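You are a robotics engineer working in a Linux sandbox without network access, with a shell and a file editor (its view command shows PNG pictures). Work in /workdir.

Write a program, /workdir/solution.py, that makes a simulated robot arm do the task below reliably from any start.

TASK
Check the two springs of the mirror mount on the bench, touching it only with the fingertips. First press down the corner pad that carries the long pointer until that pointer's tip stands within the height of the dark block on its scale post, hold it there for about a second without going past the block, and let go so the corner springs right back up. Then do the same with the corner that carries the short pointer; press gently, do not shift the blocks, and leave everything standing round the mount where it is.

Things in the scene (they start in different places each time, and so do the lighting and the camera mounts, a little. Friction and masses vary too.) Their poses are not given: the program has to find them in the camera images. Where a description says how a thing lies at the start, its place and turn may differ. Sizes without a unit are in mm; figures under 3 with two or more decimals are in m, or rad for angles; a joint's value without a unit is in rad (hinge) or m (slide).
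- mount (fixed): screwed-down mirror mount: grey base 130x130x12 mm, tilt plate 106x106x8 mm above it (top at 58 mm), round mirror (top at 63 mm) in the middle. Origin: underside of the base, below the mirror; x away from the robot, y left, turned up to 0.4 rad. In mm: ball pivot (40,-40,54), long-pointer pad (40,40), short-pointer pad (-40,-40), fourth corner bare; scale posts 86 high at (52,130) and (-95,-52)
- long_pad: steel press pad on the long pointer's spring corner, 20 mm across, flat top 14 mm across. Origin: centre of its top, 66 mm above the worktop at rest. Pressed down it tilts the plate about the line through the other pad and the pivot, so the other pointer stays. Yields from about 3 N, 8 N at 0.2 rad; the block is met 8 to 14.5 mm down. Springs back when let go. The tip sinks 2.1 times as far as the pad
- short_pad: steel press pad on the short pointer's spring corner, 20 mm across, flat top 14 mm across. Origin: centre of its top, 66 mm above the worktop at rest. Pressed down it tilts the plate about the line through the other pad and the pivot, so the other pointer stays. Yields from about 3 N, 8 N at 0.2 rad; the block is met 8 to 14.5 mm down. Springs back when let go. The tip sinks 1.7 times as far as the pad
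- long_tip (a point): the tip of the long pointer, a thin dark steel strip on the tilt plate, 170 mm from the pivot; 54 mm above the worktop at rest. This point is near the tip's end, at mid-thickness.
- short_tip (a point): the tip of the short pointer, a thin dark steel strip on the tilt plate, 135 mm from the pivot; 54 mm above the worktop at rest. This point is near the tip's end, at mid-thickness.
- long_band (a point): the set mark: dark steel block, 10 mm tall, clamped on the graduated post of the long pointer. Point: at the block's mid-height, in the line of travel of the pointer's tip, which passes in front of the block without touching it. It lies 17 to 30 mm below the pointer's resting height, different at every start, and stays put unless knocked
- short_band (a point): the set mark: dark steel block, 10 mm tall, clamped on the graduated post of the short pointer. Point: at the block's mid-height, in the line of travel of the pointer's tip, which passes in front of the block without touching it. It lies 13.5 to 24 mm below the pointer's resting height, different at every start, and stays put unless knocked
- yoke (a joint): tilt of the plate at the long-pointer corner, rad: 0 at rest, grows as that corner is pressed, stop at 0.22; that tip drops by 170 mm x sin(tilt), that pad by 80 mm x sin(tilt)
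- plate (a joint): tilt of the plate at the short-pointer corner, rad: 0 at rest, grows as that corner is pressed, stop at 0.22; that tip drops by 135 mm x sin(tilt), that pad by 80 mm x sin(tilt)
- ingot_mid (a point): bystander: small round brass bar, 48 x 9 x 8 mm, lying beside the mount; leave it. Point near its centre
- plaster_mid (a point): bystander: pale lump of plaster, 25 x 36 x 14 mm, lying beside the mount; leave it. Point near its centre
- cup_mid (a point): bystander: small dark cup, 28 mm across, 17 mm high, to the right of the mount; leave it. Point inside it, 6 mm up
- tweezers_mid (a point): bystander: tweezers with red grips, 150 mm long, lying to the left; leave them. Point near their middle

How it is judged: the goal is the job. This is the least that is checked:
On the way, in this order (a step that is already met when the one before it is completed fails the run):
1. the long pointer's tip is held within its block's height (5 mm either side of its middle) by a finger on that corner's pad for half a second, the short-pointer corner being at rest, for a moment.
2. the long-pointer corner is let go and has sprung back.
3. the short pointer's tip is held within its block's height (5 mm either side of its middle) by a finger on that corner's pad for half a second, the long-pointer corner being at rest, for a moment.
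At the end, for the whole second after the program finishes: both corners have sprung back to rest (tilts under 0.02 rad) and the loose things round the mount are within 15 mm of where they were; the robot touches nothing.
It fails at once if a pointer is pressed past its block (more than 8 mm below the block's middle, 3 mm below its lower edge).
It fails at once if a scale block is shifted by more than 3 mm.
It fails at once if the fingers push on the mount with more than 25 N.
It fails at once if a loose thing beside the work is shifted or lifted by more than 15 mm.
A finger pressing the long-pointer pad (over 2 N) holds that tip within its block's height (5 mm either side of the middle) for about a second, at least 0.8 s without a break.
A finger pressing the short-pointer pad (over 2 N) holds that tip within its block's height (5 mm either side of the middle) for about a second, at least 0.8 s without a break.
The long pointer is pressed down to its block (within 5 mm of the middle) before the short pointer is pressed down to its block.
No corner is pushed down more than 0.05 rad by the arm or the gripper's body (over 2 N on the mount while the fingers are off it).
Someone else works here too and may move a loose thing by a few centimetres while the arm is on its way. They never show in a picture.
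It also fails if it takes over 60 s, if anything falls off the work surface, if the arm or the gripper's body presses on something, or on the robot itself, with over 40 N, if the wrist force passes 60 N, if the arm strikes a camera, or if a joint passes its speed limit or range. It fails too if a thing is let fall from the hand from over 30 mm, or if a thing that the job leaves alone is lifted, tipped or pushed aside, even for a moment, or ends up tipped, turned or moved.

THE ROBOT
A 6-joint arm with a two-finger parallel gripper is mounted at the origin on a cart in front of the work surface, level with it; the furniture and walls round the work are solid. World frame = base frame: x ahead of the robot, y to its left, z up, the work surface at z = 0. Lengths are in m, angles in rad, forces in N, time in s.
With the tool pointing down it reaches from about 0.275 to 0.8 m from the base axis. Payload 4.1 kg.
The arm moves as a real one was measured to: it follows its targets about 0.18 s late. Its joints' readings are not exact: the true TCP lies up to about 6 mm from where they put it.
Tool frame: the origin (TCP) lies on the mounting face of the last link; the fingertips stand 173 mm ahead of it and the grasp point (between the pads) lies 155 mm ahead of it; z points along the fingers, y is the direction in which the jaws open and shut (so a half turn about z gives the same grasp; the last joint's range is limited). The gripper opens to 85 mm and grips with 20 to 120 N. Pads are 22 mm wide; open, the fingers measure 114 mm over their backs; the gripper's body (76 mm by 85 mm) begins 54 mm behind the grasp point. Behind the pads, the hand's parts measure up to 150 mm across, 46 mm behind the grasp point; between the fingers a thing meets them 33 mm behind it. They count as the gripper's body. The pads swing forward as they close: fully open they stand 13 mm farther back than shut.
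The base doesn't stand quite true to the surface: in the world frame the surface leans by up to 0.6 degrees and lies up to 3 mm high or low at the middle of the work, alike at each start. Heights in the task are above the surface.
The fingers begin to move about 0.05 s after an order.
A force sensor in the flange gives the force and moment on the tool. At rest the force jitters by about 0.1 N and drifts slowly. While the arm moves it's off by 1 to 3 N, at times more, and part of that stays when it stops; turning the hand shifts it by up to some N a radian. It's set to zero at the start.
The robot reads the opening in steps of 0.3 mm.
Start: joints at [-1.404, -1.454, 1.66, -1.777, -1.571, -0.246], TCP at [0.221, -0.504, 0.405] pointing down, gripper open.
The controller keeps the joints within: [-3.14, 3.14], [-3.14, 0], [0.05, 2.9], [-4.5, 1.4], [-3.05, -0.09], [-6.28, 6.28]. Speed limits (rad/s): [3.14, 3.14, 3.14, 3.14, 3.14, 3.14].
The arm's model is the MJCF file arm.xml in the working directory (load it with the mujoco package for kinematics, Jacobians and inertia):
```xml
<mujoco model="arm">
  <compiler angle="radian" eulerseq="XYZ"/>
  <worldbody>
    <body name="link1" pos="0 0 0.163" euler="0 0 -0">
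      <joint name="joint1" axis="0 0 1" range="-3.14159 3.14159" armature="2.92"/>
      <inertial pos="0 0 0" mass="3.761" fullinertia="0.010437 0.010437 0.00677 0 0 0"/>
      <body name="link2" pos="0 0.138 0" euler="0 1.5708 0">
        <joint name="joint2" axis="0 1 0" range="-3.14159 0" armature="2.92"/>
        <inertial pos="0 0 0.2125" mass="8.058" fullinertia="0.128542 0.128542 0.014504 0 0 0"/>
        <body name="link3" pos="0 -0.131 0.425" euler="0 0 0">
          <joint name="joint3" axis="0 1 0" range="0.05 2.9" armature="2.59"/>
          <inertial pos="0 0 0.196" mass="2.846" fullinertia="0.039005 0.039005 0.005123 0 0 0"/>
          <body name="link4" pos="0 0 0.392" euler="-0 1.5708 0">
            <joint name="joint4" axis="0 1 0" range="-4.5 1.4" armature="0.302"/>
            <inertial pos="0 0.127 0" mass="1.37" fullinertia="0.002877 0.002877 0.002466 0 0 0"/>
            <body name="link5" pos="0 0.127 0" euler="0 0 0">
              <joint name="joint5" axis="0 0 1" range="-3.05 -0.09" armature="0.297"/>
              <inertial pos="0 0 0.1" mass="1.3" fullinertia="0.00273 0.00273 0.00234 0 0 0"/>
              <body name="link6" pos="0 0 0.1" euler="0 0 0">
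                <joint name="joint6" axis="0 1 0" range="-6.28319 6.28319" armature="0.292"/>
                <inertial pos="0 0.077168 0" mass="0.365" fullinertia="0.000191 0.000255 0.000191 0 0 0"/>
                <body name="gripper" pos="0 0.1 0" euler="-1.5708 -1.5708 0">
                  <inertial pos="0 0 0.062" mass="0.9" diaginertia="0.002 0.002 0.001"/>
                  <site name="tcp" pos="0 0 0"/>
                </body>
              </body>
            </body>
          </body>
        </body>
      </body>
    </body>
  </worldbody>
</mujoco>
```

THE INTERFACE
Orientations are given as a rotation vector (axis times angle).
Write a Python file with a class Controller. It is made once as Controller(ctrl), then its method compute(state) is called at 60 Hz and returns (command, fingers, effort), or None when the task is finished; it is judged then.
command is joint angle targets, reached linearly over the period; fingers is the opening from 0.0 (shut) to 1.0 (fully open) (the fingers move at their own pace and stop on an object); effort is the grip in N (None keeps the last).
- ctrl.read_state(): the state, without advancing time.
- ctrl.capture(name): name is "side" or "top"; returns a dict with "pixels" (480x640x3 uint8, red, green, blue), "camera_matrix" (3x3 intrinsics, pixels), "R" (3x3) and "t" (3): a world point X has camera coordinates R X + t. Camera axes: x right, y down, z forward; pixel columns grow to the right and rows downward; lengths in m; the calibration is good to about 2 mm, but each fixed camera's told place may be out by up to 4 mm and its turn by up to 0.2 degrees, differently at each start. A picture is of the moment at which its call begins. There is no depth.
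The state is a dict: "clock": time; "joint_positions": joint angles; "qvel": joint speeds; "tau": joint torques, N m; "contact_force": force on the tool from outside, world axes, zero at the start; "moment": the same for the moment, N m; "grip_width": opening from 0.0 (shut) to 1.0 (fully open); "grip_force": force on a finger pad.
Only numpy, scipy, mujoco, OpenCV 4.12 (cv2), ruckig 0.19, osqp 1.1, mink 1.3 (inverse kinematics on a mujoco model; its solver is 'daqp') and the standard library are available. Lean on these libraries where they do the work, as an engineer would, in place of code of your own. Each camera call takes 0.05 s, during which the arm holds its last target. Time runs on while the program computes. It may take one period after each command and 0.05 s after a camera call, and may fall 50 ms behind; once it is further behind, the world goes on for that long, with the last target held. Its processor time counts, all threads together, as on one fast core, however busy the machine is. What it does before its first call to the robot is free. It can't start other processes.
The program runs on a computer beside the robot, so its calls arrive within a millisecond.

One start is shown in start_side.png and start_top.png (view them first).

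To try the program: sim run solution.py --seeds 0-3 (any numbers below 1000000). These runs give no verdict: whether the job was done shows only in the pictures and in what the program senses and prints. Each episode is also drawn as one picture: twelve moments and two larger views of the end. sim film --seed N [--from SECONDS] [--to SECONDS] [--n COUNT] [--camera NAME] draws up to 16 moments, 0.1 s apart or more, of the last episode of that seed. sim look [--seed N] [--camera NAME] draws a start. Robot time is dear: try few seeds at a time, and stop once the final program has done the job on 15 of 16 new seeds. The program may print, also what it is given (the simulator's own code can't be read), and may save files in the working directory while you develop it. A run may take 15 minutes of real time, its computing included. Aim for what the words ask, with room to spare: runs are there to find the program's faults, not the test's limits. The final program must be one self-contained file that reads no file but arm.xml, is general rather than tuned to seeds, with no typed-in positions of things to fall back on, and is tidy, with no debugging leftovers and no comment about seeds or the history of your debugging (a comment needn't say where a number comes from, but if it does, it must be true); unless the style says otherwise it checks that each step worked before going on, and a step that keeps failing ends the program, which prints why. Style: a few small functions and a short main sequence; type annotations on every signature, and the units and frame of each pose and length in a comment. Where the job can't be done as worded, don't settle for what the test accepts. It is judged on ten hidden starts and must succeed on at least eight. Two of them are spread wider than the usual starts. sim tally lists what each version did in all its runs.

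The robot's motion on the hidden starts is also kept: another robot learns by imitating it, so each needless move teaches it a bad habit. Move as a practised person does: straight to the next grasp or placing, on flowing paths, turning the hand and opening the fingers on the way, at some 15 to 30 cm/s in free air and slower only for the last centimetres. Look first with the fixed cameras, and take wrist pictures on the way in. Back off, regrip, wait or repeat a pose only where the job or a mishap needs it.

View /workdir/start_side.png

View /workdir/start_top.png

```bash
cd /workdir; ls -la; sim --help; sim run --help; sim look --help; sim film --help; nproc
```

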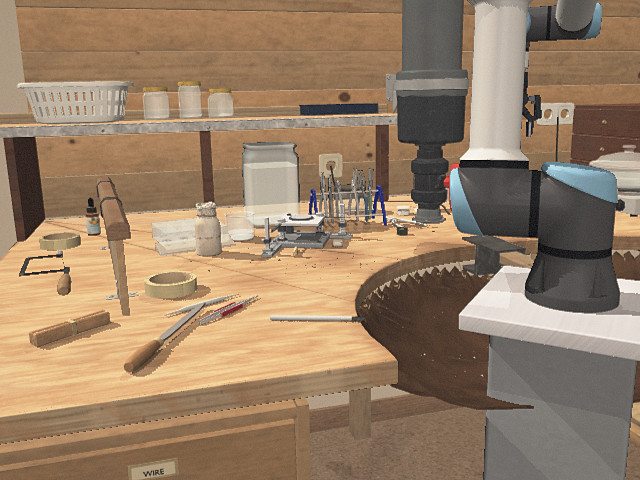

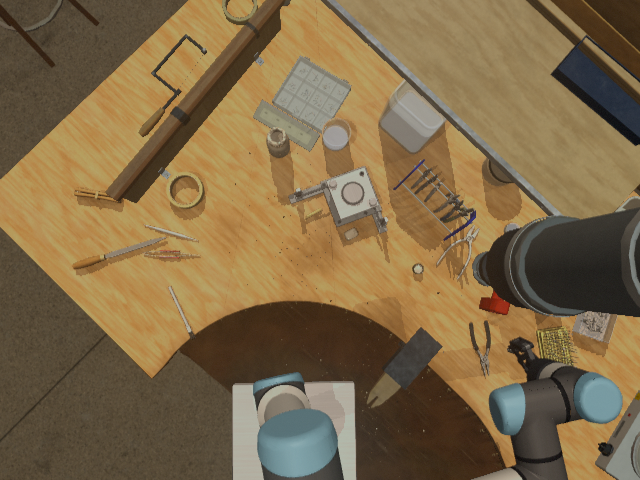

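```text
total 992
drwxr-xr-x  3 agent agent   4096 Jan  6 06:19 .
drwxr-xr-x 23 root  root    4096 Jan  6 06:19 ..
-rw-r--r--  1 agent agent   1903 Jan  1  1970 arm.xml
drwxr-xr-x  2 agent agent   4096 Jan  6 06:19 pics
-rw-r--r--  1 agent agent 527522 Jan  1  1970 start_side.png
-rw-r--r--  1 agent agent 468036 Jan  1  1970 start_top.png
usage: sim [-h] {run,look,film,tally} ...

positional arguments:
  {run,look,film,tally}

options:
  -h, --help            show this help message and exit
usage: sim run [-h] [--seeds SEEDS] [--film] program

positional arguments:
  program

options:
  -h, --help     show this help message and exit
  --seeds SEEDS
  --film
usage: sim look [-h] [--seed SEED] [--camera CAMERA]

options:
  -h, --help       show this help message and exit
  --seed SEED
  --camera CAMERA
usage: sim film [-h] [--seed SEED] [--from START] [--to STOP] [--n N]
                [--camera CAMERA]

options:
  -h, --help       show this help message and exit
  --seed SEED
  --from START
  --to STOP
  --n N
  --camera CAMERA
4
```

```bash
cd /workdir; cat > grab.py <<'E'
import numpy as np, pickle, time, os
class Controller:
    def __init__(s, ctrl):
        d={n:ctrl.capture(n) for n in ('side','top')}
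        d['side2']=ctrl.capture('side');d['top2']=ctrl.capture('top')
        d['state']=ctrl.read_state()
        os.makedirs('data',exist_ok=True)
        pickle.dump(d,open('data/g_%d.pkl'%(time.time()*1000),'wb'))
        np.set_printoptions(precision=4,suppress=True)
        for n in ('side','top'):
            c=d[n];print(n,c['camera_matrix'],c['R'],-c['R'].T@c['t'])
        print(d['state'])
    def compute(s,st): return None
E
sim run grab.py --seeds 0-1; ls data pics; sim look --seed 2; python -c "
import cv2
a=cv2.imread('start_side.png')[185:275,245:365];b=cv2.imread('start_top.png')[155:255,280:400]
cv2.imwrite('z.png',cv2.resize(a,None,fx=9,fy=9,interpolation=cv2.INTER_CUBIC));cv2.imwrite('z2.png',cv2.resize(b,None,fx=9,fy=9,interpolation=cv2.INTER_CUBIC))"
```

View /workdir/z.png

View /workdir/z2.png

```text
seed 0: ran (1.5 s)
  peaks (forces smoothed over 0.04 s; joint_speed as a share of its limit): {'wrist_N': 0.02, 'joint_speed': 0.0}
  printed:
    side [[595.1814   0.     317.3813]
     [  0.     595.1814 229.3097]
     [  0.       0.       1.    ]] [[-0.8634 -0.5044 -0.0131]
     [-0.0921  0.183  -0.9788]
     [ 0.4961 -0.8438 -0.2045]] [-0.1379  1.0635  0.3416]
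    top [[518.8066   0.     318.5385]
     [  0.     518.8066 234.7023]
     [  0.       0.       1.    ]] [[ 0.0041 -1.      0.0045]
     [-0.9979 -0.0044 -0.0641]
     [ 0.0641 -0.0042 -0.9979]] [ 0.4596 -0.0305  1.3796]
    {'clock': 0.2, 'joint_positions': array([-1.4041, -1.4535,  1.66  , -1.7773, -1.5708, -0.2461]), 'qvel': array([ 0.0011,  0.0007,  0.0002, -0.0012,  0.0012,  0.0013]), 'tau': array([  0.1506, -27.8599, -22.6185,  -2.4994,   0.004 ,  -0.0517]), 'contact_force': array([-0.3279, -0.0758, -0.3574]), 'moment': array([0.0034, 0.0096, 0.001 ]), 'grip_force': 0.0, 'grip_width': 1.0005386416861828}
seed 1: ran (1.5 s)
  peaks (forces smoothed over 0.04 s; joint_speed as a share of its limit): {'wrist_N': 0.02, 'joint_speed': 0.0}
  printed:
    side [[595.1814   0.     317.3813]
     [  0.     595.1814 229.3097]
     [  0.       0.       1.    ]] [[-0.8719 -0.4897 -0.0054]
     [-0.1071  0.2014 -0.9736]
     [ 0.4778 -0.8483 -0.2281]] [-0.1203  1.0688  0.3645]
    top [[518.8066   0.     318.5385]
     [  0.     518.8066 234.7023]
     [  0.       0.       1.    ]] [[-0.0194 -0.9998  0.0099]
     [-0.999   0.019  -0.0395]
     [ 0.0393 -0.0107 -0.9992]] [ 0.4618 -0.0419  1.3767]
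    {'clock': 0.2, 'joint_positions': array([-1.4041, -1.4535,  1.66  , -1.7773, -1.5708, -0.2461]), 'qvel': array([-0.001 , -0.0006,  0.0008,  0.0002, -0.0003, -0.0003]), 'tau': array([  0.0758, -27.8432, -22.6349,  -2.4909,   0.0339,  -0.0251]), 'contact_force': array([-0.1179, -0.1009, -0.2417]), 'moment': array([0.005 , 0.0012, 0.0003]), 'grip_force': 0.0, 'grip_width': 1.0005386416861828}
2 run
data:
g_1799216412887.pkl
g_1799216413158.pkl

pics:
picture: /workdir/pics/look_1.png
```

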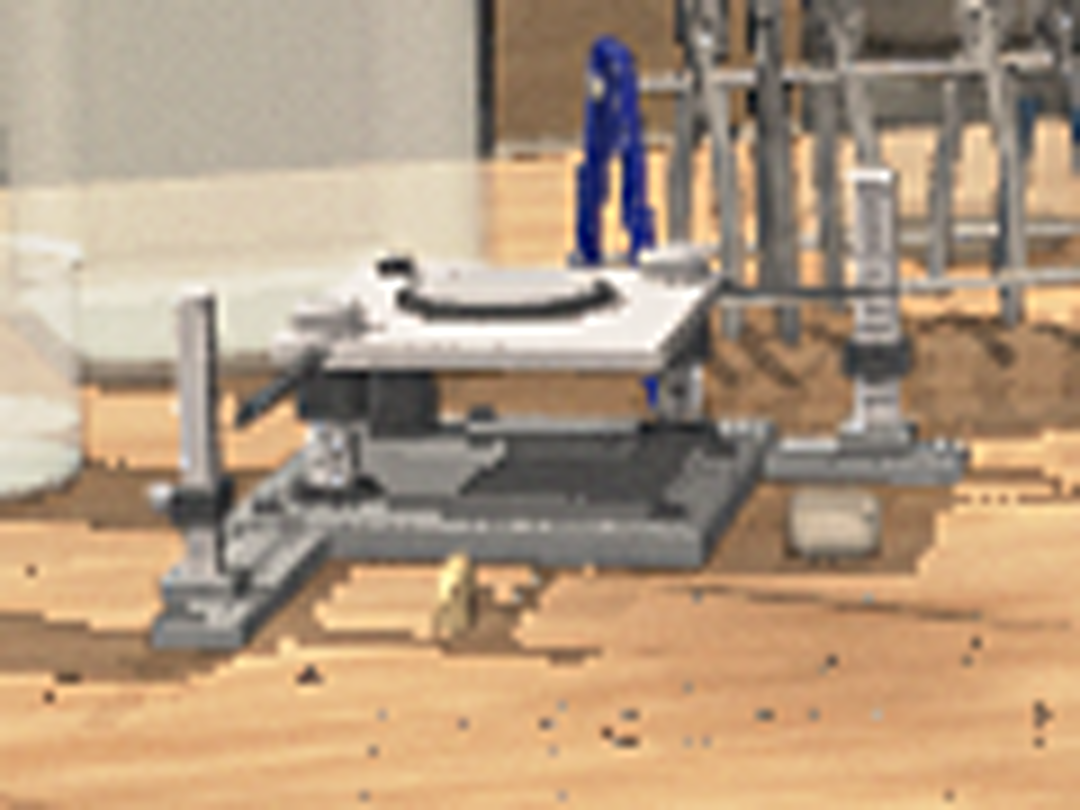

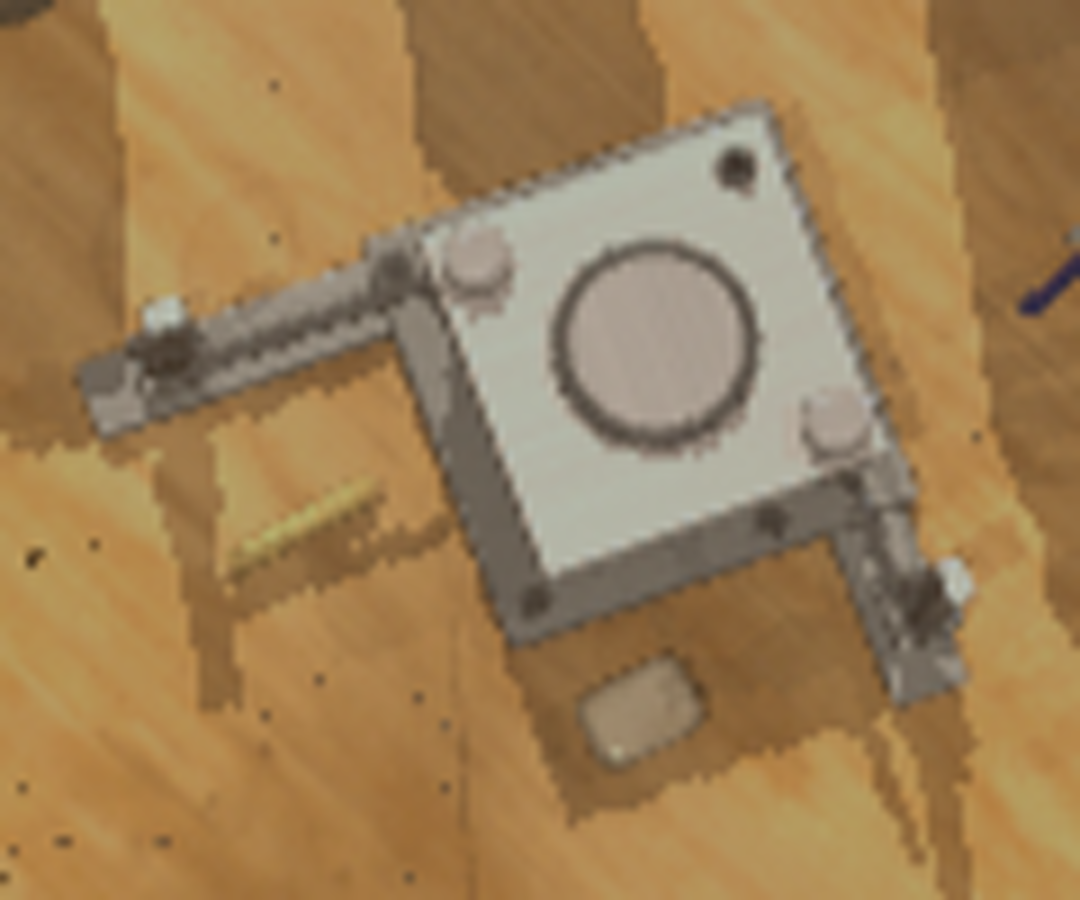

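```bash
cd /workdir; rm data/*; sed -i '/print/d;/for n in (.side.,.top.):$/d' grab.py; sim run grab.py --seeds 0-23 | grep -c ran; ls data pics/*; python -c "
import cv2,pickle,glob,numpy as np
D=[pickle.load(open(f,'rb')) for f in sorted(glob.glob('data/g_*'))]
for n,(a,b,c,d) in dict(top=(110,310,240,440),side=(160,310,210,410)).items():
  T=[x[n]['pixels'][a:b,c:d,::-1] for x in D]
  cv2.imwrite(n+'_all.png',cv2.resize(np.vstack([np.hstack(T[i:i+6]) for i in range(0,24,6)]),None,fx=1.6,fy=1.6,interpolation=cv2.INTER_CUBIC))
for x in D: print([np.round(-x[n]['R'].T@x[n]['t'],3) for n in ('side','top')], np.std(x['side']['pixels'].astype(float)-x['side2']['pixels']))
"
```

View /workdir/top_all.png

View /workdir/side_all.png

View /workdir/pics/look_1.png

```text
24
pics/look_1.png

data:
g_1799216441750.pkl
g_1799216441925.pkl
g_1799216453801.pkl
g_1799216458084.pkl
g_1799216464955.pkl
g_1799216470045.pkl
g_1799216482057.pkl
g_1799216493489.pkl
g_1799216495781.pkl
g_1799216498379.pkl
g_1799216503294.pkl
g_1799216512148.pkl
g_1799216514426.pkl
g_1799216522161.pkl
g_1799216524297.pkl
g_1799216534762.pkl
g_1799216538679.pkl
g_1799216540617.pkl
g_1799216545355.pkl
g_1799216555344.pkl
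g_1799216560514.pkl
g_1799216562127.pkl
g_1799216576457.pkl
g_1799216577077.pkl
[array([-0.12 ,  1.069,  0.365]), array([ 0.462, -0.042,  1.377])] 3.2541117938271555
[array([-0.138,  1.064,  0.342]), array([ 0.46, -0.03,  1.38])] 3.317221731994652
[array([-0.116,  1.062,  0.359]), array([ 0.446, -0.048,  1.403])] 3.206927411745817
[array([-0.138,  1.059,  0.356]), array([ 0.462, -0.049,  1.399])] 3.4659831929504654
[array([-0.108,  1.059,  0.349]), array([ 0.437, -0.043,  1.404])] 3.562466893535989
[array([-0.131,  1.071,  0.365]), array([ 0.464, -0.043,  1.374])] 3.4418193201135048
[array([-0.134,  1.057,  0.364]), array([ 0.446, -0.062,  1.403])] 3.4335703811511427
[array([-0.136,  1.043,  0.335]), array([ 0.464, -0.032,  1.373])] 3.413700123402428
[array([-0.109,  1.073,  0.357]), array([ 0.436, -0.035,  1.394])] 3.1843847629921234
[array([-0.119,  1.043,  0.349]), array([ 0.434, -0.049,  1.4  ])] 3.2415055502011456
[array([-0.123,  1.082,  0.34 ]), array([ 0.45 , -0.045,  1.407])] 3.170478599286827
[array([-0.133,  1.061,  0.344]), array([ 0.439, -0.044,  1.374])] 3.202376966870151
[array([-0.114,  1.051,  0.36 ]), array([ 0.443, -0.051,  1.406])] 3.5014010162014033
[array([-0.111,  1.046,  0.344]), array([ 0.461, -0.058,  1.382])] 3.2578615577363976
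[array([-0.105,  1.078,  0.345]), array([ 0.437, -0.049,  1.374])] 3.4340154578776176
[array([-0.105,  1.046,  0.359]), array([ 0.44 , -0.058,  1.373])] 3.5722996331792727
[array([-0.127,  1.043,  0.359]), array([ 0.459, -0.036,  1.372])] 3.3977405849273223
[array([-0.104,  1.055,  0.358]), array([ 0.436, -0.048,  1.405])] 3.5396519368859796
[array([-0.132,  1.06 ,  0.374]), array([ 0.431, -0.055,  1.401])] 3.350245893332629
[array([-0.131,  1.077,  0.344]), array([ 0.441, -0.053,  1.403])] 3.482579234325368
[array([-0.12 ,  1.049,  0.373]), array([ 0.467, -0.036,  1.399])] 3.1590818330460473
[array([-0.118,  1.076,  0.333]), array([ 0.46 , -0.054,  1.409])] 3.4771489520226684
[array([-0.131,  1.045,  0.349]), array([ 0.465, -0.05 ,  1.409])] 3.4023492764470102
[array([-0.124,  1.062,  0.351]), array([ 0.445, -0.041,  1.403])] 3.3497387531870233
```

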